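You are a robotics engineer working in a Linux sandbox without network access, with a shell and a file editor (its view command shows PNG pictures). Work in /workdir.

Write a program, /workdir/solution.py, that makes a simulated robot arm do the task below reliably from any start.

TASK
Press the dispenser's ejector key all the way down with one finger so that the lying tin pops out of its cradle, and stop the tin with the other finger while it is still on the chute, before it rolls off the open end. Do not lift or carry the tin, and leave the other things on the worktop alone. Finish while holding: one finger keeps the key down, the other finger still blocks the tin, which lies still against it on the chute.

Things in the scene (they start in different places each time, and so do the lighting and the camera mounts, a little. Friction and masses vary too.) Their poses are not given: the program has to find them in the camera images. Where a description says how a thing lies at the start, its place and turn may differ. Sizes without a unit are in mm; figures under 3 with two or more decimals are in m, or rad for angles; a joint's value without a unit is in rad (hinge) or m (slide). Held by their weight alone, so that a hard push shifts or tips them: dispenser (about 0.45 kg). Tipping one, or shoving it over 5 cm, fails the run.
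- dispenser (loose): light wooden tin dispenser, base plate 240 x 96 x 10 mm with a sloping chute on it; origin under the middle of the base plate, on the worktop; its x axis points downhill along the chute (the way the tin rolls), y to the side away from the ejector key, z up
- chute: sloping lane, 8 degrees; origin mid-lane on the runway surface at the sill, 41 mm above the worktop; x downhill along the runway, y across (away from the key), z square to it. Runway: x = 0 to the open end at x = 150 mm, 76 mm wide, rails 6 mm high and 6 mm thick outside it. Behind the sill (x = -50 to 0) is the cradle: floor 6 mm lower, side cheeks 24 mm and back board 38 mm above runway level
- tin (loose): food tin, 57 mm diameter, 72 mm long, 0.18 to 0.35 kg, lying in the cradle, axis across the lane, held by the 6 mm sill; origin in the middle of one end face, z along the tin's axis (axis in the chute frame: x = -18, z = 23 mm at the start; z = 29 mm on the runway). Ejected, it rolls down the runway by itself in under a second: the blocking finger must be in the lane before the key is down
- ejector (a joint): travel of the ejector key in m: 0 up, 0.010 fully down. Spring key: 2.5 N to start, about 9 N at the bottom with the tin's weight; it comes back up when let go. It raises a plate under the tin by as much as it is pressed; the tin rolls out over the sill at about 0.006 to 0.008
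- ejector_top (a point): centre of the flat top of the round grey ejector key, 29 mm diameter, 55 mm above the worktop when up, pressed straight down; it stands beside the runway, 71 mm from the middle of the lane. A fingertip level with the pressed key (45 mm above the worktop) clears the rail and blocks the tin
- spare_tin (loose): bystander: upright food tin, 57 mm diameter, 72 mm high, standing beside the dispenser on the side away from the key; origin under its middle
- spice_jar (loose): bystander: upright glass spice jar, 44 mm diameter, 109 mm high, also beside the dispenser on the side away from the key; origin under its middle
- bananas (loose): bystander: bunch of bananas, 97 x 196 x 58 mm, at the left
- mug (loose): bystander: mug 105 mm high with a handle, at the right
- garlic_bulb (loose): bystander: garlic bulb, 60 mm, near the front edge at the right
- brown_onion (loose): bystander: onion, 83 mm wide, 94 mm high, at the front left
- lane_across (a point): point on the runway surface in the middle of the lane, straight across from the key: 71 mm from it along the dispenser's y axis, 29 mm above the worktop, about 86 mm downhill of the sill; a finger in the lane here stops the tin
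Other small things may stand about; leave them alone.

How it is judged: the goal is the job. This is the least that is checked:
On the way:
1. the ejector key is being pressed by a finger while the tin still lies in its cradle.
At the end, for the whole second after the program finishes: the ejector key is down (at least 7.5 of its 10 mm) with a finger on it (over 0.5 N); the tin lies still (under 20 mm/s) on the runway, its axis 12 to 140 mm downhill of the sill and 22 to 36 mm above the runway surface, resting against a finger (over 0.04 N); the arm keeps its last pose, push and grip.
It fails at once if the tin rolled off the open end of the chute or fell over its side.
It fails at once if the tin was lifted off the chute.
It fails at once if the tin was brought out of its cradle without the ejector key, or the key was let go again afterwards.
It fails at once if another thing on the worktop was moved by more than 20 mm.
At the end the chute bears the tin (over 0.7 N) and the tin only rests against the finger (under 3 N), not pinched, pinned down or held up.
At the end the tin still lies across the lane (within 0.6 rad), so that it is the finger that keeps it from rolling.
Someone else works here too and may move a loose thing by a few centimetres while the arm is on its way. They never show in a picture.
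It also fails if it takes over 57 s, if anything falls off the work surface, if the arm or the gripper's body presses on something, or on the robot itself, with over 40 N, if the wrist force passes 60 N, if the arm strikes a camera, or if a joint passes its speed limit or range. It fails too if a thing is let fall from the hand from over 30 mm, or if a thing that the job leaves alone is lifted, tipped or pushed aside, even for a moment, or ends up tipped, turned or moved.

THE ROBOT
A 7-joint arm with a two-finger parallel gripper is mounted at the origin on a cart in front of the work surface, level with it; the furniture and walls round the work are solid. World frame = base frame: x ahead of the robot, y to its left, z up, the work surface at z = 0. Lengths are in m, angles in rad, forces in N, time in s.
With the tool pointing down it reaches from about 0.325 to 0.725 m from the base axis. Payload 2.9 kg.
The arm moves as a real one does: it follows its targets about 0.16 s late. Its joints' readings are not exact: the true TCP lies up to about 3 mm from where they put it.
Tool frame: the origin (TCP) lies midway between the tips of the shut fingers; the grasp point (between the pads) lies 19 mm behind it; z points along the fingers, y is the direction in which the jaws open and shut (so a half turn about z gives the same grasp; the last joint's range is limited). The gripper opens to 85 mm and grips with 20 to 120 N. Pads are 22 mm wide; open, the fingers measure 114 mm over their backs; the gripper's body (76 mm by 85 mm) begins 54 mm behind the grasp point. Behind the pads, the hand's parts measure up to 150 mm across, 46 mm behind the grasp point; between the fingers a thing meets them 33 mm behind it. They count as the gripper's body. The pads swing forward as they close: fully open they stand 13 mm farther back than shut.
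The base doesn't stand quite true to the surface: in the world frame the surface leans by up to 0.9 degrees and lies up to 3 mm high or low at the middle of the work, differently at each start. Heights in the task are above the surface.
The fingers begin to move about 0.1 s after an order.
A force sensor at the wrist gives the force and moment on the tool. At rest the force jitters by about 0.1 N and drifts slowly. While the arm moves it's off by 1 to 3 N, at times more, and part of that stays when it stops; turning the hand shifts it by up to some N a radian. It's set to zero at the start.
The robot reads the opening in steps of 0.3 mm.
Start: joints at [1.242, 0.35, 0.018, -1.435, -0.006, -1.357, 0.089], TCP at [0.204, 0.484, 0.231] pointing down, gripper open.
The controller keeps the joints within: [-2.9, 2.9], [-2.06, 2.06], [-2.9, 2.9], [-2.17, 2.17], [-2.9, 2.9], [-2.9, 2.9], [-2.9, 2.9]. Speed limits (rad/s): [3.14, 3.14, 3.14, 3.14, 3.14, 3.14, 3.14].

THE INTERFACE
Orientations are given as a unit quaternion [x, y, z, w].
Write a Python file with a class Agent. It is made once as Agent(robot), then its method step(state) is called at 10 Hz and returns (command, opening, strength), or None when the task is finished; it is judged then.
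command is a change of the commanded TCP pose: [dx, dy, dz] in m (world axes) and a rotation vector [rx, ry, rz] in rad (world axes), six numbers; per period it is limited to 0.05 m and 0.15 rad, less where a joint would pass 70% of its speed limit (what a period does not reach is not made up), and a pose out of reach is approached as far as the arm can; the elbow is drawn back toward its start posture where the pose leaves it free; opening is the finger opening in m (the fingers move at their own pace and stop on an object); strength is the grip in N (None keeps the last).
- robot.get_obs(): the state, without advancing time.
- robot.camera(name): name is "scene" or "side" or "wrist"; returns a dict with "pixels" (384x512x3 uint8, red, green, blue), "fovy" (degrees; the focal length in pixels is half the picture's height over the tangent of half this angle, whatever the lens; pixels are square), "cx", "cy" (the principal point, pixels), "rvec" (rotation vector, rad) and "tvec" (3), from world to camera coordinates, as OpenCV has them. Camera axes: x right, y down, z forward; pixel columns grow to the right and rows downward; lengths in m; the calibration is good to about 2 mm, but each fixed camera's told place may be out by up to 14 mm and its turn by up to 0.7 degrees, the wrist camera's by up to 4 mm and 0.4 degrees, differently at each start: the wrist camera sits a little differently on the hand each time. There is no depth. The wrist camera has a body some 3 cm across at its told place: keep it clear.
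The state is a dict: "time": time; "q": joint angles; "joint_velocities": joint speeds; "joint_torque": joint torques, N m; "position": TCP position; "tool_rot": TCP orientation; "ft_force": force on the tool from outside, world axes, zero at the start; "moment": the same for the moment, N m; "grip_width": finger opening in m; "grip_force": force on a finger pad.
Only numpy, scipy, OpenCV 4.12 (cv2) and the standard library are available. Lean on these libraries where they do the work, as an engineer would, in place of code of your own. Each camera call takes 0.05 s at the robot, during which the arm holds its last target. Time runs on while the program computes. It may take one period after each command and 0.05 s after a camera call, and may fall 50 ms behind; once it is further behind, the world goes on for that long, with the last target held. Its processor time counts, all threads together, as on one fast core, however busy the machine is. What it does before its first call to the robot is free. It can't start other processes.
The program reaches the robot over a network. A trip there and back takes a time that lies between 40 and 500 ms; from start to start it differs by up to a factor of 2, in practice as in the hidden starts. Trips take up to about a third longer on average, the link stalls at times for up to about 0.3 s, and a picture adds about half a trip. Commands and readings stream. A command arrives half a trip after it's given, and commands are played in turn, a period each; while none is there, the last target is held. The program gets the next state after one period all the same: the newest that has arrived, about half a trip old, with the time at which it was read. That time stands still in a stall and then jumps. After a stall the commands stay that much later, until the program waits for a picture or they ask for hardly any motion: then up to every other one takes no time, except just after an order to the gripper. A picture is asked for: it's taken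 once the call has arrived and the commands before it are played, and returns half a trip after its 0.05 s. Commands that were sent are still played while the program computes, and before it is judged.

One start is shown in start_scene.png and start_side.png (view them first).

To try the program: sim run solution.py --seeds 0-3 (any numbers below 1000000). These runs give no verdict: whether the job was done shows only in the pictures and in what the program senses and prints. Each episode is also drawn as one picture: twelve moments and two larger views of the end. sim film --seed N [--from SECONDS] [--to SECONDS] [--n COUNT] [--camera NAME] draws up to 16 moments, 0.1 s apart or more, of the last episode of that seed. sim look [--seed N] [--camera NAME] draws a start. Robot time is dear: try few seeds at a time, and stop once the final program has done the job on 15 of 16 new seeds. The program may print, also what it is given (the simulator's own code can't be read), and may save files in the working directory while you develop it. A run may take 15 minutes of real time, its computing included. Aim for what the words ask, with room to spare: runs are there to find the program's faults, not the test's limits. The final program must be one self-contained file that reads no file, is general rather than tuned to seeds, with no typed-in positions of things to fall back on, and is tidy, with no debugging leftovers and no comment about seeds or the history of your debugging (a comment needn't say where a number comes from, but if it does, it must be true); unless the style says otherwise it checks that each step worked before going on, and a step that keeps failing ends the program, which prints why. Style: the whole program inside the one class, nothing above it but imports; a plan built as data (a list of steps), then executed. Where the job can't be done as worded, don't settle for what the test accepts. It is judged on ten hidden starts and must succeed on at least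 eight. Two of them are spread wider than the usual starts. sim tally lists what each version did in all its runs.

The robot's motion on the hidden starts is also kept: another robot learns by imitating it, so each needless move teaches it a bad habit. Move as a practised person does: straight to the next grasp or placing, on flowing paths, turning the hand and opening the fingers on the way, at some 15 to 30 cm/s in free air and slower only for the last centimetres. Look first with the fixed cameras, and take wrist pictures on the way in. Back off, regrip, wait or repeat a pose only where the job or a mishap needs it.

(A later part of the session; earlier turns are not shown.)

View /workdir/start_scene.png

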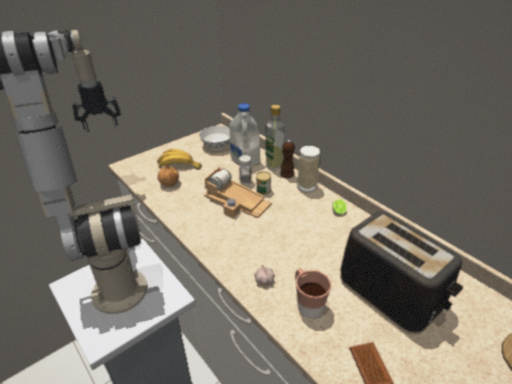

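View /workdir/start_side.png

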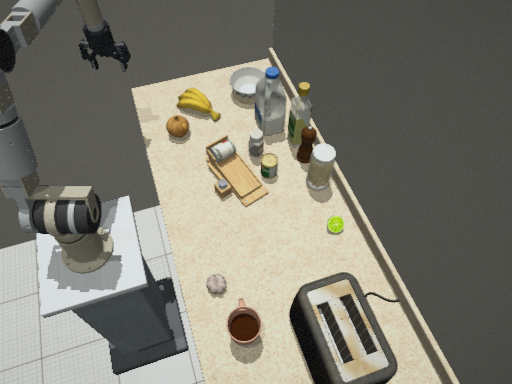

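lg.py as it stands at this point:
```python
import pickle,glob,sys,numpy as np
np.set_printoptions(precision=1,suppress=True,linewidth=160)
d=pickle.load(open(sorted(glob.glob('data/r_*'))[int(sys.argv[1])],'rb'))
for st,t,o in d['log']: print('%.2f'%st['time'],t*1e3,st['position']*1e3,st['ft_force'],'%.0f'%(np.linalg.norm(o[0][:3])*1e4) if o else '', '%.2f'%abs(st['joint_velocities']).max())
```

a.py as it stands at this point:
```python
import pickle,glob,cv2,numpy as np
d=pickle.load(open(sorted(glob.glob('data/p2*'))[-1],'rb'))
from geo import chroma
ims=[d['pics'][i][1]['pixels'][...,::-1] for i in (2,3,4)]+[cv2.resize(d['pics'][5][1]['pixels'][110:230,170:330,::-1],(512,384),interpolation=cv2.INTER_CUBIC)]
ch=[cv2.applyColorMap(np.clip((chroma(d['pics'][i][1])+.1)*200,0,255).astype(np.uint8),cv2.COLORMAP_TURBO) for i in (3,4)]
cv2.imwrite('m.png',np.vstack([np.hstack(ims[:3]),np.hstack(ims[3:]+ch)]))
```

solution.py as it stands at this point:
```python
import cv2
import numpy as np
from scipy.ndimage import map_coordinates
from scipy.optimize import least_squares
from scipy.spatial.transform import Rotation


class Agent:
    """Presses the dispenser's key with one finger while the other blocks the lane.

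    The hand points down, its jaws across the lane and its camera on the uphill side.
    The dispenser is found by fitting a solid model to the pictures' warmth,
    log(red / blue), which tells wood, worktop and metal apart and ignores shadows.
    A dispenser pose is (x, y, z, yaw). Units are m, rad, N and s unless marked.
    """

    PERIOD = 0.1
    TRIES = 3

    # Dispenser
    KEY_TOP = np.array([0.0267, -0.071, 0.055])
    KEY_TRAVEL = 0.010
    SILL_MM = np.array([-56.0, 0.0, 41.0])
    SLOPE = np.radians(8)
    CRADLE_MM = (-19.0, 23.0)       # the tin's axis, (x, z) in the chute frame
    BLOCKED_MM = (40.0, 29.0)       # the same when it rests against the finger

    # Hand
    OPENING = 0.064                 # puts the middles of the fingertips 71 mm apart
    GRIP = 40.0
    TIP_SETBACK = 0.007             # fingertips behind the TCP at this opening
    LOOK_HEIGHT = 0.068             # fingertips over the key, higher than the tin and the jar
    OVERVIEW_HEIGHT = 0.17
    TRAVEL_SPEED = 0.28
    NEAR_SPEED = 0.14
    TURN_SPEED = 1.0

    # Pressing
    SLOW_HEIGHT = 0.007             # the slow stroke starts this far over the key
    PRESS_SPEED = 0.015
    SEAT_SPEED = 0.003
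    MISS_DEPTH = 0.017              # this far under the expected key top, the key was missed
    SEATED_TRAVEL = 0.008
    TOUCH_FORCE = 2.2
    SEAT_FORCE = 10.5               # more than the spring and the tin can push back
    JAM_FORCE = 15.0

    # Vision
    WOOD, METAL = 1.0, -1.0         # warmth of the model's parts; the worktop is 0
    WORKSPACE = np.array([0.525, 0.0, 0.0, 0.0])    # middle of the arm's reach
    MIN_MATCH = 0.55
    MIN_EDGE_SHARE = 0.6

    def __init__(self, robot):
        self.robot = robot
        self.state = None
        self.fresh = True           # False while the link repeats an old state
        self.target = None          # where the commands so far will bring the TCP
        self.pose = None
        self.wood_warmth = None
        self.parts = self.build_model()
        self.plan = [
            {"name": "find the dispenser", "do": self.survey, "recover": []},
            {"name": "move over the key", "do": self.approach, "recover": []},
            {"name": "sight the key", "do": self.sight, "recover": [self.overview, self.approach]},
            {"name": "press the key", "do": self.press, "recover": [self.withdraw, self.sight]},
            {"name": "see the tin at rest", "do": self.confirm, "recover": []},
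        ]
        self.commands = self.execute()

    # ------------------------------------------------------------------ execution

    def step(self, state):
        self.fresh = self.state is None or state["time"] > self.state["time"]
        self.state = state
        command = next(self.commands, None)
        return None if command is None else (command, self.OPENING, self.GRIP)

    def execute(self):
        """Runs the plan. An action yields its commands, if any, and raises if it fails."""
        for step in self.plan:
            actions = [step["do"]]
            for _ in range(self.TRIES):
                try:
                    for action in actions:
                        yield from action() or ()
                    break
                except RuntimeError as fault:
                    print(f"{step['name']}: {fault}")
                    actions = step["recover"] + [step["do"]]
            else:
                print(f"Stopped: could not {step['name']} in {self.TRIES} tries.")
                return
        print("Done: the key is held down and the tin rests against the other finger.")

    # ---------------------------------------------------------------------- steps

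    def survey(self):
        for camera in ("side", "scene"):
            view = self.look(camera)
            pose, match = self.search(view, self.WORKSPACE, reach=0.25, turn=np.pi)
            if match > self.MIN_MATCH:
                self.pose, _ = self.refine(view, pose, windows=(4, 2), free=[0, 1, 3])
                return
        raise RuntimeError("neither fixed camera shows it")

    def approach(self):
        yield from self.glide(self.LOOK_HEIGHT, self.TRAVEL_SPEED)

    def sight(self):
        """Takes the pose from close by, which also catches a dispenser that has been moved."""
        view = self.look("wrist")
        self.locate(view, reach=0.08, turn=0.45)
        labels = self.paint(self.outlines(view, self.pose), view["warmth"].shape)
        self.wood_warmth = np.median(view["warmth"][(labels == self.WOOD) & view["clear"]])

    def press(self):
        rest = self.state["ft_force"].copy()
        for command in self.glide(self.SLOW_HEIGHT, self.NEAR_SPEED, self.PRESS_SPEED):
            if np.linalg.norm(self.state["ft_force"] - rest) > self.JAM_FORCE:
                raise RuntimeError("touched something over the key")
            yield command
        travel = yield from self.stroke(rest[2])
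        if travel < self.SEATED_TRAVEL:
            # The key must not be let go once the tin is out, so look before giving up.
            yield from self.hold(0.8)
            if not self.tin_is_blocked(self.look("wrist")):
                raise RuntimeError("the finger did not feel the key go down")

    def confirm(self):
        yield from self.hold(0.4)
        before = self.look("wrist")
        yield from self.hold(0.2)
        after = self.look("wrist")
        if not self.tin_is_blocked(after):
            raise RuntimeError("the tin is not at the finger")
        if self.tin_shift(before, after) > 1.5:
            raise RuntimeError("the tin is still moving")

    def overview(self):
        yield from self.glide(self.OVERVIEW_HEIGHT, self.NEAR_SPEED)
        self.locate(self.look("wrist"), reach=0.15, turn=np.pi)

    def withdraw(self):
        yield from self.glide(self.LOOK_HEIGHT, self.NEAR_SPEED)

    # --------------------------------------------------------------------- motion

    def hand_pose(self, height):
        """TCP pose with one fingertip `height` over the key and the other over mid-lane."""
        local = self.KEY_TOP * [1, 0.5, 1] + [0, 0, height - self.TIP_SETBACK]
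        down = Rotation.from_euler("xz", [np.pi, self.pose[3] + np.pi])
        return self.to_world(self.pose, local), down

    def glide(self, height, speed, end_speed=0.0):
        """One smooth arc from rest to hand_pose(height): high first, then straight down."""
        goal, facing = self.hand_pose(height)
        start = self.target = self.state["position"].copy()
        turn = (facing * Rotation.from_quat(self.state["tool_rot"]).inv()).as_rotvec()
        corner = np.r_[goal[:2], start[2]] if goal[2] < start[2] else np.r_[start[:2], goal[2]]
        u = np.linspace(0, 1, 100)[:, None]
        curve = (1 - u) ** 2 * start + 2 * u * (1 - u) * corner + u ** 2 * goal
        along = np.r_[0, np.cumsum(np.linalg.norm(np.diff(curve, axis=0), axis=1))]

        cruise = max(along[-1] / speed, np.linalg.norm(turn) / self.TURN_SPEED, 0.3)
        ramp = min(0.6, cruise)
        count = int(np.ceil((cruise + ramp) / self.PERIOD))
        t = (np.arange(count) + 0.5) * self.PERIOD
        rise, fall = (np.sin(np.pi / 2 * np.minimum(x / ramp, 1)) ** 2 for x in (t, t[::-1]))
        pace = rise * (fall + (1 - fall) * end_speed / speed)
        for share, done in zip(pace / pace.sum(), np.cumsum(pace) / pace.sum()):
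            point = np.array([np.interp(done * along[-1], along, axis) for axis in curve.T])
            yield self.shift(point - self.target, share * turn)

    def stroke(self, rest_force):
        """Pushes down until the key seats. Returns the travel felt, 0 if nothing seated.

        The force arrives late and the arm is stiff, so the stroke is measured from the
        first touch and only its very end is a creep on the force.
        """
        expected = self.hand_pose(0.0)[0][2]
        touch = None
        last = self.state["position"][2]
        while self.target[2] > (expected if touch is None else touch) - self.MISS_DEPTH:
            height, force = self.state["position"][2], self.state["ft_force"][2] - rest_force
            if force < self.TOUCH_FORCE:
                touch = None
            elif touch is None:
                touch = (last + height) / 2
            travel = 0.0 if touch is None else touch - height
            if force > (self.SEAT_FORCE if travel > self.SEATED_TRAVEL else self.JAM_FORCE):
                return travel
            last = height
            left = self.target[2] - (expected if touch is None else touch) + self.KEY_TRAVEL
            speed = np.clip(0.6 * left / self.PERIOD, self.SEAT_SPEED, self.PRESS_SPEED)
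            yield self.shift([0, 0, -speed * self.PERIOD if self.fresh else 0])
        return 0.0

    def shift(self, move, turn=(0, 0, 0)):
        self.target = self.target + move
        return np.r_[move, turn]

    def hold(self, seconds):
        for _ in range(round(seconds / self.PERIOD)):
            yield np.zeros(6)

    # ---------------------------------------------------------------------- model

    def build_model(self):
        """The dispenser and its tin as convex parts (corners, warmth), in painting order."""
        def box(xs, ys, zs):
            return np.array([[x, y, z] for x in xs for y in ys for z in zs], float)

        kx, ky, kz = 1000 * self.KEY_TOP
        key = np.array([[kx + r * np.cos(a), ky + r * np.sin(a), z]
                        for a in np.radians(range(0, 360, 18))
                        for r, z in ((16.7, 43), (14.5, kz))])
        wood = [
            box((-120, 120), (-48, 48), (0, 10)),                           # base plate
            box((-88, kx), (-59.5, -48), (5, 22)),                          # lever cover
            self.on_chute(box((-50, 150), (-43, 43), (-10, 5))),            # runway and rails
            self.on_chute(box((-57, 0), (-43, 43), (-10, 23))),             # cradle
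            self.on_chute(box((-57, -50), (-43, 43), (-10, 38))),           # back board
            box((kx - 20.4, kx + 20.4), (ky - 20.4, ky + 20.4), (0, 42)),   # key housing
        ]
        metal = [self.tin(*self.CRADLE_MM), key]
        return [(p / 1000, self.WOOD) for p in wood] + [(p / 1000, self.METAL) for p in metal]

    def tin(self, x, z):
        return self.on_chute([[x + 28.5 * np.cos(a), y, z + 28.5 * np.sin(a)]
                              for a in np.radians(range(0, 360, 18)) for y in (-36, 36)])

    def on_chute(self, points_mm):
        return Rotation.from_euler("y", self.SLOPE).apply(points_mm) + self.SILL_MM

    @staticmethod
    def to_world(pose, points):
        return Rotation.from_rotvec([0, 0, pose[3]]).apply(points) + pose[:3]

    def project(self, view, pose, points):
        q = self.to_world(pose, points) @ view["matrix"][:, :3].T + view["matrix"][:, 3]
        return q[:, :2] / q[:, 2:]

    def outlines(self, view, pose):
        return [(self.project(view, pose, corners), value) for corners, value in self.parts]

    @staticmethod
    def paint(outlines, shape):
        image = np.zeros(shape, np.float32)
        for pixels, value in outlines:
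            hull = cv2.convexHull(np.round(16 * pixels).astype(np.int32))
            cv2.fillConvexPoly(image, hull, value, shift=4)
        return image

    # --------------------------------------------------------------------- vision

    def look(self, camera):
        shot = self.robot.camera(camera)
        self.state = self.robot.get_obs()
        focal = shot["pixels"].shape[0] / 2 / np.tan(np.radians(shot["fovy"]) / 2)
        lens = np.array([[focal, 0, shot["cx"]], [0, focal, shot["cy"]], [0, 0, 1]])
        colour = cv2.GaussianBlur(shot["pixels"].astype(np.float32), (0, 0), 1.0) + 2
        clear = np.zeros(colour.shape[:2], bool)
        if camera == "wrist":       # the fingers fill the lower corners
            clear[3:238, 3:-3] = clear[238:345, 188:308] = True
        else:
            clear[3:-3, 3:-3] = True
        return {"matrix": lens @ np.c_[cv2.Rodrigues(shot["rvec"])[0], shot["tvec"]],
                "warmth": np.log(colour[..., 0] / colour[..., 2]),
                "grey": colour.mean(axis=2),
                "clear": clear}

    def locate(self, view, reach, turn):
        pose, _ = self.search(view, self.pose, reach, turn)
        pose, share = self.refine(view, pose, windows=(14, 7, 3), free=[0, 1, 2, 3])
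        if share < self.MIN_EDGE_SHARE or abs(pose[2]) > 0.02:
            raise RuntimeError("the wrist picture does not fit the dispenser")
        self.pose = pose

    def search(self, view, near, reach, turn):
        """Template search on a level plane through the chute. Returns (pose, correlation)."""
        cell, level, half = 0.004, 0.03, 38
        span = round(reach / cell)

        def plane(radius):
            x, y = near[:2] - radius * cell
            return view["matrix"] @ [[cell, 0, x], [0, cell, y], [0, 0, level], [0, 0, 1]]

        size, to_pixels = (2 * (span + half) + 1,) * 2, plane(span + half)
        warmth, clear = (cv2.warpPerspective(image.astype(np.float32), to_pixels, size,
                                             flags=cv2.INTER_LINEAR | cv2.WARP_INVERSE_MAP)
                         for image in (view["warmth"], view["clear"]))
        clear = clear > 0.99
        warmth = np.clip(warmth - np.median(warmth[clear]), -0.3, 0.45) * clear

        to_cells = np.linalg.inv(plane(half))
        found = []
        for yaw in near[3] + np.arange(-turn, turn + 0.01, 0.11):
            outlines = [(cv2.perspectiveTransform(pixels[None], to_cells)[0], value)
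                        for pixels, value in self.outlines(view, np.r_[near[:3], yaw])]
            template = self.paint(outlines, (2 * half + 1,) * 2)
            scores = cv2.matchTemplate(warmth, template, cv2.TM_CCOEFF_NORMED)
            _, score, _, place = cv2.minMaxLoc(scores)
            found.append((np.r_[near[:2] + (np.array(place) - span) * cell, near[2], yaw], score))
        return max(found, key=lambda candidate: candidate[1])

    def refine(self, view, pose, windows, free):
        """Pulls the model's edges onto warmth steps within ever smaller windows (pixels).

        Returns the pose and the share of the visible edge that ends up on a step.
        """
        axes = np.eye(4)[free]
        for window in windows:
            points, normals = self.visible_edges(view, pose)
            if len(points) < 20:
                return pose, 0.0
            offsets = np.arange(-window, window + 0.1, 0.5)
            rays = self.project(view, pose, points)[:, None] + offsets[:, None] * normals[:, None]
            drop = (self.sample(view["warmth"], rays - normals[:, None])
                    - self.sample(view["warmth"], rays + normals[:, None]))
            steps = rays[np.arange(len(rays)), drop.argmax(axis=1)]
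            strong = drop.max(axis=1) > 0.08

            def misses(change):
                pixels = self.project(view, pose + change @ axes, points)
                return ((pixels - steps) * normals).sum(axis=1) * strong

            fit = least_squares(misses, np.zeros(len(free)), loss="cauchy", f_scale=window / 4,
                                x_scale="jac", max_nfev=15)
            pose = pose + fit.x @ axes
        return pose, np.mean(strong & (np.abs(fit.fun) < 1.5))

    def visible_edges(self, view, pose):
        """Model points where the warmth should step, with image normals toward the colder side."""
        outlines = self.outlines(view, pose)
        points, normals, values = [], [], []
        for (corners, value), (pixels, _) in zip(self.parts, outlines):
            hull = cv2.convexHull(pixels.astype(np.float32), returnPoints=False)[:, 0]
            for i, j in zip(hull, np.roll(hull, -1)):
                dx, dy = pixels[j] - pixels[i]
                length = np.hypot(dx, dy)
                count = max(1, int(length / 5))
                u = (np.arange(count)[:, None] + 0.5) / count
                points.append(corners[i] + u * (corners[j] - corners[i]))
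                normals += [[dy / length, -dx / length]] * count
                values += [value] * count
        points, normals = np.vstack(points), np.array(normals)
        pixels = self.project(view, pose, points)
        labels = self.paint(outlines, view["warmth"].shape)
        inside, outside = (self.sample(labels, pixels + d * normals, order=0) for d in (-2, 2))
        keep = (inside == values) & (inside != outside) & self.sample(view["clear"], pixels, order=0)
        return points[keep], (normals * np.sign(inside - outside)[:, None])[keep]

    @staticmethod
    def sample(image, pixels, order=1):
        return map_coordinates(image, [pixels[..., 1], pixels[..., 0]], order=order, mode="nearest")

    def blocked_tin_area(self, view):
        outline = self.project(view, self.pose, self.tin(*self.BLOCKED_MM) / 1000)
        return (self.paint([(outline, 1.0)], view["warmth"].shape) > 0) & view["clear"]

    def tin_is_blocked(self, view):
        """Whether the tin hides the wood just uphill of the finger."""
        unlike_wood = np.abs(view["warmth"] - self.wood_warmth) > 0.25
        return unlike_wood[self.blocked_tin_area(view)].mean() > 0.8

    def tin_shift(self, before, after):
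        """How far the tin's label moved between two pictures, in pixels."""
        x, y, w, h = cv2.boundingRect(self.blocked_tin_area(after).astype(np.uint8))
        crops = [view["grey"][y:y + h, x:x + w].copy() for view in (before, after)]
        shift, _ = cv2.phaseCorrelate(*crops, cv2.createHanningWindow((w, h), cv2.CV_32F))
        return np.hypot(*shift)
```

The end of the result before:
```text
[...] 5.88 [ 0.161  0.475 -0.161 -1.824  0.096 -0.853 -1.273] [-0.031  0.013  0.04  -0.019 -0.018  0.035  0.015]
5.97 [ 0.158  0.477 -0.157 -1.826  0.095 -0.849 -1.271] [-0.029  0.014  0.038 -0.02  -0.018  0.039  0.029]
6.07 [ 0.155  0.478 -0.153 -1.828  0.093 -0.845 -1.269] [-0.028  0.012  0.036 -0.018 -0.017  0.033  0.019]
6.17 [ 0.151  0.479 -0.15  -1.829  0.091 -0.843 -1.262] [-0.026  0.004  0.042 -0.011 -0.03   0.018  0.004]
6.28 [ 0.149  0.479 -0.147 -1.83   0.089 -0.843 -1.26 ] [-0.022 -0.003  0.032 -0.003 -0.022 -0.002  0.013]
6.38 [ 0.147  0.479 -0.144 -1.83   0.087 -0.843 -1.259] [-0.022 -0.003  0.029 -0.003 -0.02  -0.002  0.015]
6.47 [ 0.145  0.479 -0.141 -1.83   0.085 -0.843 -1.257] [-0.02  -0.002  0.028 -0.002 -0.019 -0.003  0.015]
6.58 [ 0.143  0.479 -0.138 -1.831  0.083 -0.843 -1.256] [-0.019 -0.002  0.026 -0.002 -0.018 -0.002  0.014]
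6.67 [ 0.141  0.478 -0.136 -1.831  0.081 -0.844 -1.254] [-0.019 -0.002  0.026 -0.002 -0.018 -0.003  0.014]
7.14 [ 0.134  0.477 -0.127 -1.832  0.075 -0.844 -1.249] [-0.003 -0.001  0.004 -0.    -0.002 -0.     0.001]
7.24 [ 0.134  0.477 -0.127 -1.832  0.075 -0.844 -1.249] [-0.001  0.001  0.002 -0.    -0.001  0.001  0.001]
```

```bash
cd /workdir; python3 - <<'E'
import pickle,glob,numpy as np
np.set_printoptions(precision=4,suppress=True,linewidth=200)
for k in (-4,-3,-2,-1):
  d=pickle.load(open(sorted(glob.glob('data/r_*'))[k],'rb')); print()
  for st,t,o in d['log'][-22:]: print('%.2f'%st['time'],st['q'][3:],st['joint_velocities'][3:],st['joint_torque'][4:].round(2),st['moment'].round(2),st['ft_force'].round(1))
E
sim film --seed 6 --from 5.7 --to 7.2 --n 16 --camera wrist
```

```text

3.97 [-1.8126  0.1083 -0.9257 -0.9583] [-0.1028  0.0004  0.2527  0.0053] [-0.01  0.95  0.07] [-0.   -0.02 -0.01] [ 0.1 -0.3 -0.6]
3.97 [-1.8126  0.1083 -0.9257 -0.9583] [-0.1028  0.0004  0.2527  0.0053] [-0.01  0.95  0.07] [-0.   -0.02 -0.01] [ 0.1 -0.3 -0.6]
4.18 [-1.8291  0.1094 -0.8854 -0.9567] [-0.0458  0.0081  0.1092  0.0085] [0.66 0.94 0.09] [-0.01  0.01  0.01] [-0.  -0.5 -0.2]
4.28 [-1.8321  0.1098 -0.878  -0.9561] [-0.018   0.0011  0.0488  0.0055] [0.69 0.95 0.1 ] [ 0.   -0.01  0.01] [ 0.4 -0.  -0.6]
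4.38 [-1.8339  0.1098 -0.8738 -0.9552] [-0.0199  0.0005  0.0368  0.0139] [0.42 0.94 0.09] [-0.   -0.   -0.01] [ 0.2  0.  -0.1]
4.48 [-1.8357  0.1098 -0.871  -0.9536] [-0.0155  0.0005  0.0217  0.0179] [-0.43  0.95  0.1 ] [ 0.   -0.02 -0.01] [ 0.1  0.1 -0.2]
4.58 [-1.8373  0.1098 -0.8684 -0.9518] [-0.0187 -0.0002  0.0289  0.0188] [-1.66  0.95  0.09] [ 0.   -0.01  0.  ] [ 0.1  0.4 -0.1]
4.67 [-1.8381  0.1076 -0.8681 -0.944 ] [-0.0073 -0.037   0.0091  0.115 ] [-1.73  1.02  0.09] [0.13 0.13 0.  ] [0.5 0.4 5.9]
4.78 [-1.8403  0.1048 -0.8641 -0.9457] [-0.0206 -0.0216  0.0367 -0.0101] [-1.74  1.16  0.09] [0.09 0.17 0.02] [ 0.1 -0.   6.3]
4.88 [-1.8425  0.103  -0.8604 -0.9444] [-0.0217 -0.0184  0.0379  0.015 ] [-1.75  1.21  0.09] [0.1  0.22 0.01] [0.1 0.3 6.2]
4.97 [-1.8445  0.1013 -0.8569 -0.9431] [-0.0215 -0.0179  0.0397  0.0154] [-1.74  1.25  0.11] [ 0.11  0.22 -0.  ] [-0.1  0.3  6.3]
5.08 [-1.8466  0.0994 -0.8529 -0.9415] [-0.019  -0.0179  0.034   0.0125] [-1.74  1.34  0.12] [0.15 0.3  0.01] [-0.1  0.8  7.1]
5.18 [-1.8489  0.0978 -0.8485 -0.9412] [-0.0224 -0.0134  0.0451  0.0161] [-1.75  1.08  0.09] [ 0.08  0.13 -0.01] [0.3 0.4 4.5]
5.28 [-1.8509  0.0962 -0.8446 -0.9398] [-0.0187 -0.016   0.0365  0.0133] [-1.77  1.15  0.1 ] [ 0.08  0.16 -0.01] [0.1 0.2 5.6]
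5.38 [-1.8525  0.0951 -0.8432 -0.9273] [-0.0048 -0.0333 -0.0153 -0.0132] [-1.95  1.83 -0.04] [ 0.35  0.75 -0.09] [-1.5  1.2  8.3]
5.48 [-1.8531  0.0926 -0.8429 -0.9266] [-0.004  -0.0137 -0.0008  0.0153] [-1.68  2.6   0.04] [ 0.29  1.06 -0.06] [-3.   0.3 17.4]
5.58 [-1.8535  0.0908 -0.8431 -0.925 ] [-0.0026 -0.0217 -0.0016  0.0134] [-1.58  3.15  0.04] [ 0.38  1.41 -0.06] [-4.   0.4 23.2]
5.68 [-1.8537  0.0887 -0.8433 -0.9237] [-0.0024 -0.0197 -0.0032  0.0118] [-1.45  3.63  0.06] [ 0.41  1.68 -0.06] [-4.8  0.2 27.5]
5.78 [-1.8539  0.087  -0.8435 -0.9226] [-0.0028 -0.0196 -0.0021  0.0121] [-1.36  3.97  0.08] [ 0.47  1.95 -0.02] [-5.6 -0.1 31.6]
5.88 [-1.8541  0.085  -0.8437 -0.9213] [-0.0015 -0.0137  0.0003  0.0165] [-1.35  4.28  0.1 ] [ 0.56  2.22 -0.03] [-6.4  0.1 35.6]
6.35 [-1.8554  0.0791 -0.8432 -0.9163] [-0.0009 -0.0028  0.0006  0.0029] [-1.37  4.35  0.1 ] [ 0.73  2.5  -0.02] [-6.9  0.5 40.3]
6.45 [-1.8555  0.0787 -0.8432 -0.9159] [-0.0016 -0.0059 -0.0001  0.0055] [-1.37  4.35  0.1 ] [ 0.71  2.49 -0.04] [-6.7  0.5 40.3]

4.17 [-1.636   0.0803 -0.9877 -1.1524] [-0.0896 -0.0128  0.2128  0.037 ] [-2.    0.92  0.11] [-0.02 -0.   -0.  ] [ 0.1 -0.2  0.8]
4.27 [-1.644   0.079  -0.9684 -1.1488] [-0.0699 -0.0154  0.1715  0.0344] [-1.98  0.93  0.11] [-0.02 -0.01  0.01] [0.3 0.2 0.6]
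4.37 [-1.6501  0.0774 -0.9538 -1.1456] [-0.0492 -0.0188  0.1198  0.0312] [-1.98  0.95  0.09] [-0.03 -0.01  0.  ] [ 0.8 -0.1  0.9]
4.46 [-1.6539  0.0756 -0.945  -1.143 ] [-0.033  -0.0216  0.0753  0.0271] [-1.98  0.9   0.12] [-0.01  0.01 -0.01] [0.4 0.5 1. ]
4.54 [-1.6562  0.0738 -0.9397 -1.141 ] [-0.0247 -0.0213  0.054   0.0232] [-1.96  0.91  0.1 ] [-0.02 -0.01  0.02] [ 0.1 -0.2  0.7]
4.67 [-1.6591  0.0712 -0.934  -1.1385] [-0.022  -0.0203  0.0412  0.0183] [-1.96  0.93  0.1 ] [-0.   -0.02  0.02] [ 0.5 -0.1  0.7]
4.77 [-1.6612  0.0692 -0.9301 -1.1368] [-0.0203 -0.0204  0.0375  0.0165] [-1.94  0.93  0.11] [-0.01 -0.01  0.02] [ 0.1 -0.3  0.7]
4.87 [-1.662   0.0668 -0.9297 -1.1298] [-0.0174 -0.0192  0.027   0.0402] [-1.79  0.99  0.11] [ 0.09  0.09 -0.  ] [0.3 0.  6.1]
4.96 [-1.6638  0.0651 -0.9264 -1.1282] [-0.0195 -0.0191  0.0334  0.0146] [-1.78  1.    0.1 ] [ 0.07  0.12 -0.01] [0.3 0.1 5.9]
5.07 [-1.6658  0.0631 -0.9228 -1.1266] [-0.0187 -0.0176  0.0338  0.0139] [-1.81  1.02  0.11] [ 0.11  0.15 -0.01] [0.4 0.4 6.5]
5.17 [-1.6677  0.0614 -0.9193 -1.1253] [-0.0185 -0.0167  0.0356  0.0129] [-1.82  1.09  0.09] [0.1  0.16 0.  ] [0.5 0.1 6.9]
5.27 [-1.6694  0.0597 -0.916  -1.1239] [-0.0171 -0.0171  0.03    0.0124] [-1.8   1.2   0.08] [ 0.12  0.24 -0.  ] [0.1 0.2 7.9]
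5.37 [-1.6715  0.0582 -0.912  -1.1224] [-0.0177 -0.0161  0.0337  0.0199] [-1.83  0.99  0.11] [ 0.08  0.07 -0.01] [ 0.7 -0.   5.5]
5.44 [-1.6727  0.057  -0.9096 -1.1215] [-0.0156 -0.0154  0.0295  0.0134] [-1.85  1.02  0.08] [0.11 0.09 0.01] [0.6 0.1 5.6]
5.57 [-1.6745  0.055  -0.9073 -1.1148] [-0.0088 -0.0221  0.0038  0.0034] [-1.72  1.56  0.02] [ 0.02  0.31 -0.06] [-0.4 -1.   8.6]
5.66 [-1.6749  0.0531 -0.9071 -1.1139] [-0.0012 -0.0128 -0.0026  0.0201] [-1.61  1.9   0.04] [ 0.01  0.62 -0.06] [-1.4 -1.1 13. ]
5.77 [-1.6752  0.0514 -0.9072 -1.1127] [-0.002  -0.016  -0.0019  0.0157] [-1.61  2.37  0.05] [ 0.11  0.9  -0.04] [-2.1 -0.8 16.9]
5.86 [-1.6754  0.05   -0.9074 -1.1116] [-0.0027 -0.0118 -0.0005  0.0007] [-1.61  2.68  0.02] [ 0.18  1.11 -0.05] [-2.7 -0.8 20. ]
5.96 [-1.6756  0.0485 -0.9075 -1.1106] [-0.0029 -0.0163 -0.0012  0.0119] [-1.56  2.95  0.05] [ 0.21  1.34 -0.04] [-3.3 -0.4 23.1]
6.07 [-1.6758  0.0469 -0.9078 -1.1093] [-0.0027 -0.013  -0.0026  0.0118] [-1.56  3.08  0.06] [ 0.26  1.59 -0.05] [-4.1 -0.5 26.2]
6.47 [-1.6763  0.0426 -0.9083 -1.1063] [-0.0016 -0.0024 -0.0004  0.0003] [-1.51  3.31  0.11] [ 0.36  2.33 -0.05] [-6.4 -0.1 34.3]
6.57 [-1.6764  0.0424 -0.9084 -1.1061] [-0.0006 -0.0018  0.      0.0025] [-1.51  3.32  0.07] [ 0.36  2.36 -0.04] [-6.5 -0.  34.7]

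4.74 [-1.6429  0.1225 -0.9921 -1.775 ] [-0.1129 -0.0149  0.2088 -0.0006] [-1.97  0.98 -0.09] [ 0.01 -0.02 -0.  ] [0.1 0.  0.2]
4.85 [-1.6532  0.1203 -0.9721 -1.775 ] [-0.0784 -0.0346  0.1549 -0.0006] [-1.95  0.92  0.03] [-0.   -0.02 -0.01] [ 0.2 -0.  -0.3]
4.95 [-1.6595  0.1178 -0.9594 -1.7735] [-0.0503 -0.0302  0.0977  0.0246] [-1.98  0.91  0.12] [-0.02 -0.04 -0.01] [-0.   0.1 -0.1]
5.05 [-1.6635  0.1145 -0.9516 -1.7708] [-0.034  -0.0342  0.0625  0.0281] [-1.97  0.94  0.12] [-0.01 -0.01 -0.01] [-0.1 -0.1  0.1]
5.15 [-1.6667  0.1111 -0.9463 -1.7681] [-0.0289 -0.0345  0.0473  0.0276] [-1.95  0.93  0.07] [ 0.01 -0.02 -0.01] [ 0.1  0.  -0.2]
5.25 [-1.6694  0.1078 -0.942  -1.7653] [-0.0271 -0.0331  0.0407  0.026 ] [-1.99  0.95  0.08] [-0.01 -0.03  0.  ] [-0.1 -0.2 -0.1]
5.35 [-1.672   0.1046 -0.938  -1.7627] [-0.0257 -0.0319  0.0378  0.0264] [-1.94  0.95  0.09] [-0.   -0.02 -0.02] [-0.  -0.   0.1]
5.45 [-1.6746  0.1014 -0.9342 -1.7602] [-0.0255 -0.0307  0.0388  0.0251] [-1.94  0.93  0.11] [-0.01 -0.02 -0.01] [0.1 0.  0.3]
5.55 [-1.6763  0.0981 -0.932  -1.7559] [-0.0093 -0.0339  0.0058  0.0634] [-1.77  0.99  0.09] [ 0.04  0.03 -0.02] [ 0.3 -0.   5.1]
5.65 [-1.6786  0.095  -0.9286 -1.7533] [-0.0261 -0.0247  0.0435  0.0147] [-1.69  1.27  0.1 ] [0.06 0.22 0.  ] [-0.1  0.1  5.5]
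5.75 [-1.6811  0.0923 -0.9246 -1.7512] [-0.0245 -0.0273  0.0356  0.0228] [-1.69  1.29  0.1 ] [ 0.07  0.22 -0.01] [-0.4  0.3  5.7]
5.85 [-1.6833  0.0896 -0.921  -1.749 ] [-0.0229 -0.0263  0.0359  0.0209] [-1.68  1.33  0.12] [ 0.11  0.25 -0.02] [-0.4  0.1  5.9]
5.93 [-1.6852  0.0875 -0.9181 -1.7473] [-0.0211 -0.0268  0.0336  0.024 ] [-1.69  1.37  0.1 ] [ 0.13  0.28 -0.02] [-0.3  0.4  6.5]
6.05 [-1.6879  0.0845 -0.9135 -1.7445] [-0.0243 -0.0225  0.0423  0.0211] [-1.72  1.25  0.09] [0.05 0.21 0.  ] [-0.2  0.2  4.9]
6.15 [-1.69    0.0821 -0.91   -1.7426] [-0.0211 -0.024   0.0344  0.0194] [-1.71  1.33  0.1 ] [0.08 0.23 0.01] [-0.3  0.4  5.5]
6.25 [-1.6915  0.0799 -0.9068 -1.7327] [ 0.0051 -0.0405 -0.0104  0.0061] [-1.83  1.74 -0.04] [ 0.26  0.52 -0.06] [-0.7  1.1 12.2]
6.35 [-1.6922  0.0768 -0.9067 -1.7307] [-0.0039 -0.027  -0.0011  0.0289] [-1.36  2.59 -0.04] [ 0.37  0.98 -0.15] [-2.3  1.5 18.3]
6.44 [-1.6926  0.0742 -0.9069 -1.7288] [-0.0042 -0.031  -0.0024  0.0209] [-1.18  3.19 -0.02] [ 0.51  1.36 -0.17] [-3.3  2.  23.6]
6.55 [-1.6931  0.0692 -0.9072 -1.7265] [-0.0065 -0.0672 -0.0029  0.0212] [-1.14  3.57 -0.05] [ 0.67  1.66 -0.22] [-4.3  2.5 27.6]
6.65 [-1.6939  0.0611 -0.9073 -1.7253] [-0.0086 -0.0438  0.0076  0.0236] [-0.72  3.73  0.01] [ 0.38  1.91 -0.15] [-5.2  1.3 28.4]
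6.97 [-1.6947  0.0562 -0.9075 -1.7202] [-0.0011 -0.0045 -0.0008  0.0048] [-1.01  3.89 -0.07] [ 0.95  2.38 -0.26] [-5.8  4.2 36.8]
7.07 [-1.6948  0.0557 -0.9076 -1.7197] [-0.0008 -0.0072 -0.0014  0.009 ] [-1.02  3.93 -0.09] [ 1.    2.42 -0.27] [-6.   4.5 37.8]

4.78 [-1.7951  0.1206 -0.9067 -1.2995] [-0.0626 -0.0001  0.142   0.028 ] [-2.27  0.93  0.12] [-0.01 -0.01  0.01] [-0.2  0.1  0.5]
4.87 [-1.8     0.1185 -0.8956 -1.297 ] [-0.0441 -0.0197  0.0972  0.029 ] [-1.96  0.92  0.11] [-0.01 -0.01  0.01] [-0.2  0.1  0.4]
4.97 [-1.804   0.1161 -0.8874 -1.294 ] [-0.0302 -0.0242  0.0606  0.0266] [-1.93  0.91  0.1 ] [-0.01 -0.02  0.  ] [ 0.2 -0.   0.8]
5.08 [-1.8068  0.1136 -0.8821 -1.2916] [-0.0276 -0.0238  0.0468  0.0225] [-1.92  0.9   0.11] [ 0.   -0.01  0.02] [0.1 0.1 1. ]
5.16 [-1.8089  0.1117 -0.8784 -1.2897] [-0.0256 -0.0237  0.0429  0.0218] [-1.91  0.91  0.09] [-0.01 -0.01 -0.  ] [ 0.  -0.1  0.7]
5.28 [-1.8117  0.1089 -0.8736 -1.2874] [-0.024  -0.0225  0.0413  0.0196] [-1.9   0.9   0.09] [ 0.   -0.02 -0.01] [-0.1 -0.3  0.7]
5.38 [-1.8141  0.1067 -0.8696 -1.2855] [-0.0234 -0.0226  0.0385  0.0186] [-1.92  0.91  0.11] [-0.    0.01  0.01] [-0.1 -0.3  0.7]
5.47 [-1.8154  0.1044 -0.8678 -1.2817] [-0.0097 -0.0263  0.0114  0.0697] [-1.79  0.97  0.09] [ 0.09  0.06 -0.01] [0.4 0.3 5.1]
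5.57 [-1.8174  0.1023 -0.8643 -1.2794] [-0.0241 -0.0191  0.0431  0.0061] [-1.76  1.01  0.08] [ 0.08  0.1  -0.01] [0.2 0.4 5. ]
5.67 [-1.8197  0.1003 -0.8604 -1.2775] [-0.0198 -0.0202  0.0363  0.0236] [-1.78  0.99  0.1 ] [ 0.09  0.09 -0.  ] [ 0.5 -0.2  5.4]
5.78 [-1.8218  0.0982 -0.8564 -1.2749] [-0.0212 -0.0192  0.0363  0.0222] [-1.75  0.97  0.09] [ 0.1   0.08 -0.01] [0.3 0.3 6.2]
5.88 [-1.8238  0.0963 -0.8529 -1.2726] [-0.019  -0.0179  0.0349  0.0151] [-1.74  1.07  0.09] [ 0.12  0.13 -0.  ] [0.4 0.4 7. ]
5.97 [-1.8259  0.0945 -0.8487 -1.2707] [-0.0198 -0.0177  0.0388  0.0289] [-1.75  0.91  0.08] [ 0.08  0.04 -0.  ] [ 0.4 -0.2  5.5]
6.07 [-1.8276  0.093  -0.8454 -1.2689] [-0.018  -0.0172  0.033   0.019 ] [-1.75  0.93  0.08] [ 0.09  0.09 -0.  ] [0.4 0.1 5.9]
6.17 [-1.8294  0.0914 -0.8428 -1.2616] [-0.0112 -0.0303  0.0181  0.0036] [-1.8   1.02  0.06] [ 0.14  0.13 -0.02] [0.4 0.2 6.3]
6.28 [-1.8299  0.0885 -0.8427 -1.2602] [-0.0033 -0.0224 -0.0019  0.0133] [-1.5   1.74  0.08] [ 0.14  0.49 -0.03] [-0.9 -0.1 12.7]
6.38 [-1.8302  0.0866 -0.8429 -1.2586] [-0.0025 -0.0201 -0.0022  0.0154] [-1.51  2.2   0.07] [ 0.31  0.84 -0.05] [-1.8  0.4 17.9]
6.47 [-1.8305  0.0848 -0.8431 -1.2572] [-0.0022 -0.0186 -0.003   0.0152] [-1.48  2.61  0.07] [ 0.42  1.1  -0.04] [-2.5  0.7 22.4]
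6.58 [-1.8307  0.0828 -0.8434 -1.2555] [-0.0022 -0.0176 -0.0019  0.014 ] [-1.43  2.96  0.06] [ 0.55  1.47 -0.04] [-3.3  1.2 27.3]
6.67 [-1.8309  0.0812 -0.8437 -1.2542] [-0.0022 -0.0184 -0.0028  0.0143] [-1.38  3.16  0.05] [ 0.66  1.75 -0.05] [-4.1  1.5 31.3]
7.14 [-1.8321  0.075  -0.8441 -1.2494] [-0.0001 -0.0025 -0.0003  0.0007] [-1.34  3.49  0.06] [ 0.83  2.28 -0.04] [-5.5  2.  38.5]
7.24 [-1.8321  0.0749 -0.8441 -1.2492] [-0.0005 -0.0006  0.0006  0.0006] [-1.32  3.49  0.05] [ 0.84  2.28 -0.03] [-5.5  2.  38.4]
picture: /workdir/pics/part_0_6.png
```

View /workdir/pics/part_0_6.png

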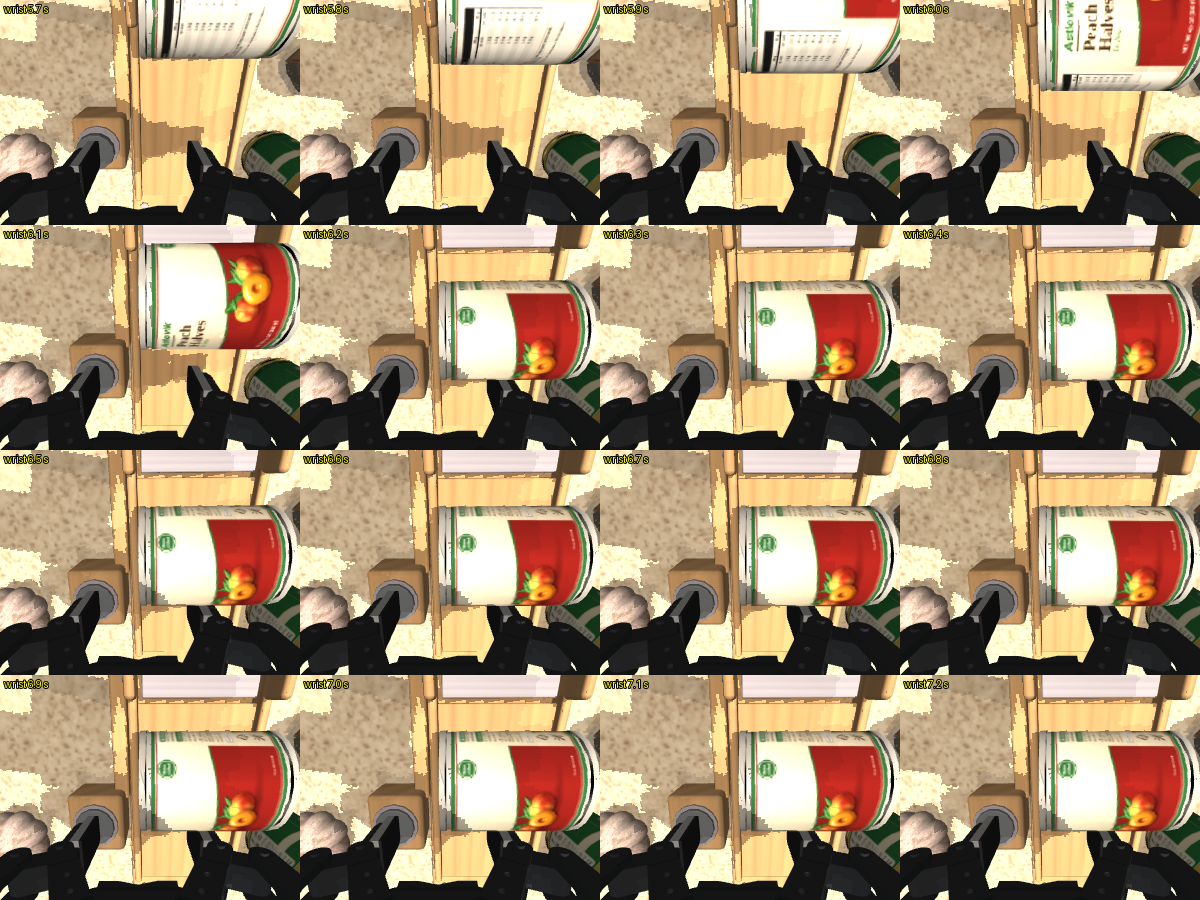

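```bash
cd /workdir; python3 - <<'E'
import pickle,glob,numpy as np
np.set_printoptions(precision=2,suppress=True,linewidth=200)
for f in sorted(glob.glob('data/p2*'))+sorted(glob.glob('data/r_*')):
  d=pickle.load(open(f,'rb')); L=[l[0] for l in d['log']]
  t=np.array([s['time'] for s in L]); q=np.array([s['q'] for s in L]); v=np.array([s['joint_velocities'] for s in L])
  dt=np.diff(t); ok=dt>0.01
  print(abs(v).max(0)/3.14, abs(np.diff(q,axis=0)[ok]/dt[ok,None]).max(0)/3.14, t[1:][dt<.03], [round(p[2]['time'],2) for p in d['pics']])
E
python3 lg.py -3 | head -22
```

```text
[0.21 0.08 0.07 0.11 0.03 0.08 0.34] [0.21 0.08 0.07 0.11 0.03 0.08 0.34] [7.32] [0.17, 0.39, 3.44, 5.2, 11.68, 11.9]
[0.18 0.1  0.07 0.11 0.04 0.1  0.21] [0.18 0.1  0.07 0.11 0.04 0.11 0.21] [3.97] [0.17, 3.08, 6.25, 6.7]
[0.18 0.1  0.06 0.09 0.02 0.09 0.23] [0.18 0.1  0.06 0.09 0.02 0.09 0.23] [3.68] [0.21, 3.17, 6.37, 6.86]
[0.22 0.13 0.08 0.13 0.04 0.1  0.28] [0.22 0.13 0.08 0.13 0.04 0.08 0.28] [0.95] [0.15, 3.85, 6.87, 7.28]
[0.2  0.11 0.08 0.12 0.04 0.09 0.25] [0.19 0.11 0.07 0.12 0.04 0.09 0.25] [1.27] [0.24, 3.57, 7.03, 7.58]
0.00 [201.3 482.3 225.6] [201.  482.6 225.5] [0. 0. 0.] 5 0.00
0.36 [203.7 479.1 225.6] [201.1 482.7 225.8] [ 0.1 -0.2  1.2] 40 0.00
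0.47 [209.9 470.9 225.6] [201.1 482.7 225.8] [ 0.2 -0.2  1.1] 102 0.00
0.56 [220.4 457.1 225.5] [201.1 482.7 225.8] [ 0.3 -0.1  1. ] 173 0.00
0.66 [234.5 438.3 225.3] [201.2 482.6 225.8] [ 0.6 -0.1  0.9] 235 0.06
0.76 [250.9 416.7 224.8] [201.9 481.1 227.7] [-0.9  0.4  0.9] 271 0.15
0.86 [267.5 394.7 224.2] [209.9 472.9 229.2] [0.6 0.3 0.2] 276 0.26
0.97 [284.1 372.8 223.3] [222.7 458.8 230.3] [-0.8  0.8  1.4] 276 0.40
1.05 [300.7 350.8 222.2] [234.4 444.6 230.5] [-1.3  0.4  1. ] 276 0.50
1.17 [317.3 328.8 220.8] [252.3 421.5 230.3] [-0.1  0.2  1.6] 276 0.59
1.27 [333.8 306.9 219.1] [268.7 400.2 229.9] [-0.7  0.7  0.6] 276 0.63
1.37 [350.4 285.  217. ] [285.3 378.4 229.1] [ 0.6 -0.2  0.3] 276 0.66
1.47 [366.9 263.1 214.5] [301.9 356.5 228.1] [ 0.4 -0.   0.6] 276 0.68
1.56 [383.5 241.2 211.6] [317.  336.4 226.8] [ 0.9  0.  -0. ] 276 0.70
1.67 [399.9 219.4 208. ] [334.9 312.7 225.1] [0.8 0.6 0.2] 276 0.70
1.77 [416.3 197.7 203.8] [351.5 290.8 223.1] [ 0.2 -0.6  1.3] 276 0.71
1.87 [432.7 176.1 198.6] [367.9 268.9 222.2] [0.2 0.2 0.6] 276 0.72
1.96 [448.8 154.7 192.3] [382.9 248.8 220.8] [-0.2 -0.4  1.6] 276 0.72
2.06 [464.8 133.6 184.5] [398.2 226.3 216.4] [ 1.1 -0.2  1.5] 276 0.72
2.16 [480.2 113.1 174.5] [412.8 203.6 210.8] [ 0.3 -0.3  1.1] 275 0.71
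2.27 [494.5  94.3 161.3] [430.2 180.5 205.4] [-0.1 -0.3  1. ] 271 0.70
2.37 [504.9  80.5 145.5] [446.3 159.4 199.3] [-0.5 -0.3  0.8] 234 0.68
```

```bash
cd /workdir; python3 - <<'E'
s=open('solution.py').read()
a=s.index("    def stroke"); b=s.index("    def hold")
s=s[:a]+'''    def stroke(self, rest_force):
        """Pushes down until the key seats. Returns the travel felt, 0 if nothing seated.

        The force arrives late and the arm is stiff, so the stroke is counted from the first
        touch, allows for the commands still under way, and ends in a creep on the force.
        """
        expected = self.hand_pose(0.0)[0][2]
        touch, last = None, self.state["position"][2]
        for _ in range(round(self.STROKE_TIMEOUT / self.PERIOD)):
            height, force = self.state["position"][2], self.state["ft_force"][2] - rest_force
            if force < self.TOUCH_FORCE:
                touch = None
            elif touch is None:
                touch = (last + height) / 2
            last = height
            depth = (expected if touch is None else touch) - height
            if force > (self.SEAT_FORCE if depth > self.SEATED_TRAVEL else self.JAM_FORCE):
                return depth
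            if depth > self.MISS_DEPTH:
                break
            under_way = -sum(move[2] for move in self.moves[-self.LAG_PERIODS:])
            left = self.KEY_TRAVEL - depth - under_way
            speed = np.clip(0.6 * left / self.PERIOD, self.SEAT_SPEED, self.PRESS_SPEED)
            yield self.shift([0, 0, -speed * self.PERIOD if self.fresh else 0])
        return 0.0

    def shift(self, move, turn=(0, 0, 0)):
        self.moves.append(move)
        return np.r_[move, turn]

'''+s[b:]
s=s.replace("        self.target = None          # where the commands so far will bring the TCP\n","        self.moves = []             # the TCP shifts ordered so far\n")
s=s.replace('start = self.target = self.state["position"].copy()','start = self.state["position"]')
a=s.index("        for share, done in zip"); b=s.index("    def stroke")
s=s[:a]+'''        shares = pace / pace.sum()
        marks = np.r_[0, np.cumsum(shares)] * along[-1]
        points = np.column_stack([np.interp(marks, along, axis) for axis in curve.T])
        for move, share in zip(np.diff(points, axis=0), shares):
            yield self.shift(move, share * turn)

'''+s[b:]
s=s.replace("    SEAT_SPEED = 0.003\n","    SEAT_SPEED = 0.0015\n    LAG_PERIODS = 5                 # from a command to the state that shows it\n    STROKE_TIMEOUT = 10.0\n").replace("PRESS_SPEED = 0.015","PRESS_SPEED = 0.014")
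s=s.replace("""    def hold(self, seconds):
        for _ in range(round(seconds / self.PERIOD)):
            yield np.zeros(6)""","""    def hold(self, seconds):
        for _ in range(round(seconds / self.PERIOD)):
            yield self.shift(np.zeros(3))""")
open('solution.py','w').write(s)
E
sed -i 's/s.log.append((st,s.target,o))/s.log.append((st,np.sum(s.moves,0)+(s.log[0][0] if s.log else st)["position"],o))/' wrap.txt
cat solution.py wrap.txt > dev.py; sim run dev.py --seeds 5-6; python3 lg.py -1 | tail -32;python3 lg.py -2 | tail -32
```

```text
seed 5: ran (9.27 s, 0.06 s of it while the program computed)
  peaks (forces smoothed over 0.04 s; joint_speed as a share of its limit): {'wrist_N': 29.44, 'joint_speed': 1.02}
  printed:
    t 0.2 fit [  552.5    88.8     0.  -1822.7] 0.88
    t 3.2 fit [  560.4    86.2    -2.9 -1841.4] 0.92
    t 6.7 travel 10.2 end-expected [-0.4 -0.8  1.9]
    shift 0.41 cover 0.95
    Done: the key is held down and the tin rests against the other finger.
    final F [-4.5 -0.3 25.5] q7 -1.10
seed 6: ran (9.73 s, 0.05 s of it while the program computed)
  peaks (forces smoothed over 0.04 s; joint_speed as a share of its limit): {'wrist_N': 22.24, 'joint_speed': 0.28}
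  printed:
    t 0.1 fit [  529.8  -146.4     0.  -1726. ] 0.88
    t 3.9 fit [  522.2  -157.5     5.  -1731.5] 0.88
    t 7.3 travel 10.8 end-expected [-2.2 -1.1 -3.2]
    shift 0.06 cover 0.91
    Done: the key is held down and the tin rests against the other finger.
    final F [-2.2  1.3 21.5] q7 -1.71
seed 5 drawn, picture: /workdir/pics/film_12_5.png
seed 6 drawn, picture: /workdir/pics/film_12_6.png
2 run
4.85 [ 475.6 -175.8   55.3] [ 480.4 -181.    68.2] [ 0.2 -0.1 -0.3] 2 0.16
4.95 [ 475.6 -175.8   55.1] [ 480.5 -180.1   61.9] [-0.   0.1 -0.1] 2 0.10
5.05 [ 475.6 -175.8   53.7] [ 480.8 -179.2   58.4] [-0.1 -0.   0.1] 14 0.06
5.15 [ 475.6 -175.8   52.3] [ 480.9 -178.8   56.8] [ 0.1 -0.  -0.2] 14 0.06
5.25 [ 475.6 -175.8   50.9] [ 481.  -178.6   55.9] [-0.1 -0.2 -0. ] 14 0.06
5.35 [ 475.6 -175.8   49.5] [ 481.1 -178.4   54.9] [-0.1 -0.1  0.1] 14 0.05
5.45 [ 475.6 -175.8   48.1] [ 481.1 -178.4   53.8] [ 0.1 -0.   0.3] 14 0.05
5.55 [ 475.6 -175.8   46.7] [ 481.2 -178.4   52.7] [ 0.  -0.2  0.8] 14 0.05
5.65 [ 475.6 -175.8   46.1] [ 481.1 -178.4   51.1] [ 0.2 -0.   0.3] 7 0.05
5.75 [ 475.6 -175.8   44.7] [ 481.  -178.5   50. ] [0.3 0.1 4.4] 14 0.07
5.85 [ 475.6 -175.8   43.3] [ 481.  -178.5   49.1] [-0.3 -0.1  5.3] 13 0.05
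5.93 [ 475.6 -175.8   42.6] [ 481.  -178.5   47.9] [-0.1  0.2  5.5] 7 0.05
6.05 [ 475.6 -175.8   42.4] [ 481.  -178.5   46.5] [-0.3  0.4  5.7] 3 0.04
6.15 [ 475.6 -175.8   42.1] [ 480.9 -178.5   45.3] [-0.3  0.5  5.7] 2 0.04
6.25 [ 475.6 -175.8   42. ] [ 480.9 -178.5   44.3] [-0.1  0.4  5.7] 2 0.04
6.35 [ 475.6 -175.8   41.8] [ 480.9 -178.5   43.6] [-0.1  0.4  4.6] 2 0.04
6.44 [ 475.6 -175.8   41.2] [ 480.9 -178.5   43.1] [-0.3  0.3  4.7] 6 0.04
6.55 [ 475.6 -175.8   40.9] [ 480.7 -179.1   42.5] [-0.4 -3.5  3.5] 3 0.32
6.65 [ 475.6 -175.8   40.8] [ 480.7 -179.2   42.2] [-0.3 -0.5  5.7] 2 0.03
6.75 [ 475.6 -175.8   40.6] [ 480.7 -179.2   41.7] [-0.1 -0.1  6.3] 2 0.03
6.85 [ 475.6 -175.8   40.5] [ 480.7 -179.2   41.3] [-0.1 -0.1  6.5] 2 0.03
6.94 [ 475.6 -175.8   40.3] [ 480.7 -179.2   40.9] [ 0.  -0.1  6.7] 2 0.03
7.04 [ 475.6 -175.8   40.2] [ 480.7 -179.2   40.6] [-0.1 -0.2  6.8] 2 0.03
7.15 [ 475.6 -175.8   40. ] [ 480.7 -179.2   40.2] [ 0.  -0.3  6.9] 2 0.03
7.24 [ 475.6 -175.8   39.9] [ 480.6 -179.2   39.9] [-0.1 -0.1  8.2] 2 0.03
7.35 [ 475.6 -175.8   39.9] [ 480.7 -179.2   39.8] [-0.9  0.5 12.2] 0 0.02
7.45 [ 475.6 -175.8   39.9] [ 480.7 -179.2   39.7] [-1.4  1.1 15.5] 0 0.02
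7.55 [ 475.6 -175.8   39.9] [ 480.7 -179.2   39.6] [-2.   1.1 18.6] 0 0.02
7.65 [ 475.6 -175.8   39.9] [ 480.7 -179.2   39.6] [-2.6  1.5 21.7] 0 0.02
7.75 [ 475.6 -175.8   39.9] [ 480.7 -179.2   39.5] [-2.6  1.4 21.9] 0 0.02
8.06 [ 475.6 -175.8   39.9] [ 480.6 -179.1   39.5] [-2.2  1.3 21.5] 0 0.01
8.17 [ 475.6 -175.8   39.9] [ 480.7 -179.2   39.5] [-2.2  1.3 21.5]  0.01
4.17 [515.5  68.8  44.1] [518.6  69.9  74.3] [ 0.1 -0.2  0.8] 14 0.21
4.27 [515.5  68.8  44. ] [518.7  69.8  64.9] [0.3 0.2 0.6] 2 0.17
4.37 [515.5  68.8  42.6] [518.7  69.8  57.9] [ 0.8 -0.1  0.8] 14 0.12
4.46 [515.5  68.8  41.2] [518.8  69.8  53.8] [0.4 0.5 1. ] 14 0.07
4.54 [515.5  68.8  39.8] [518.8  69.8  51.7] [ 0.1 -0.2  0.7] 14 0.04
4.67 [515.5  68.8  38.4] [519.   69.8  50.1] [ 0.5 -0.1  0.8] 14 0.04
4.77 [515.5  68.8  37. ] [519.   69.8  48.9] [ 0.1 -0.3  0.8] 14 0.04
4.87 [515.5  68.8  35.6] [518.9  69.8  47.5] [ 0.  -0.1  0.7] 14 0.03
4.96 [515.5  68.8  34.2] [518.8  69.6  47. ] [0.4 0.1 6.1] 14 0.05
5.07 [515.5  68.8  33.4] [518.8  69.6  45.6] [0.5 0.3 6.1] 8 0.03
5.17 [515.5  68.8  33. ] [518.8  69.6  44.3] [0.7 0.1 6.5] 4 0.03
5.27 [515.5  68.8  32.9] [518.8  69.6  42.9] [0.4 0.1 6.7] 2 0.03
5.37 [515.5  68.8  32.7] [518.8  69.6  41.7] [0.5 0.  6.4] 2 0.03
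5.44 [515.5  68.8  32.3] [518.8  69.7  40.9] [0.6 0.  5.2] 4 0.03
5.57 [515.5  68.8  31.8] [518.7  69.7  40. ] [ 0.9 -0.4  5.2] 4 0.03
5.66 [515.5  68.8  31.5] [518.5  69.1  39.5] [ 0.1 -0.2  4.8] 4 0.06
5.77 [515.5  68.8  31.2] [518.6  69.1  39.2] [-0.1 -0.9  6.9] 2 0.02
5.86 [515.5  68.8  31.1] [518.6  69.1  38.9] [-0.2 -0.9  7.1] 2 0.02
5.96 [515.5  68.8  30.9] [518.6  69.1  38.6] [-0.3 -0.6  7.1] 2 0.02
6.07 [515.5  68.8  30.8] [518.6  69.1  38.2] [-0.1 -0.8  7.1] 2 0.02
6.16 [515.5  68.8  30.6] [518.6  69.1  37.9] [-0.1 -0.7  7.2] 2 0.02
6.27 [515.5  68.8  30.5] [518.6  69.1  37.6] [-0.2 -0.5  7.1] 2 0.02
6.36 [515.5  68.8  30.3] [518.6  69.1  37.4] [-0.2 -0.6  7.3] 2 0.02
6.47 [515.5  68.8  30.2] [518.6  69.1  37.2] [-0.1 -0.6  7.3] 2 0.02
6.57 [515.5  68.8  30. ] [518.6  69.1  37.1] [-0.3 -0.3  9.5] 2 0.02
6.66 [515.5  68.8  30. ] [518.6  69.1  37. ] [-0.6 -0.7 11.4] 0 0.02
6.77 [515.5  68.8  30. ] [518.6  69.1  37. ] [-1.3 -0.6 13.8] 0 0.01
6.86 [515.5  68.8  30. ] [518.6  69.1  36.9] [-1.7 -0.5 15.6] 0 0.01
6.96 [515.5  68.8  30. ] [518.6  69.2  36.9] [-2.1 -0.4 17.7] 0 0.01
7.07 [515.5  68.8  30. ] [518.6  69.1  36.8] [-2.8 -0.3 19.8] 0 0.01
7.48 [515.5  68.8  30. ] [518.7  69.2  36.7] [-4.3 -0.2 25.5] 0 0.00
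7.58 [515.5  68.8  30. ] [518.7  69.2  36.7] [-4.5 -0.3 25.5]  0.00
```

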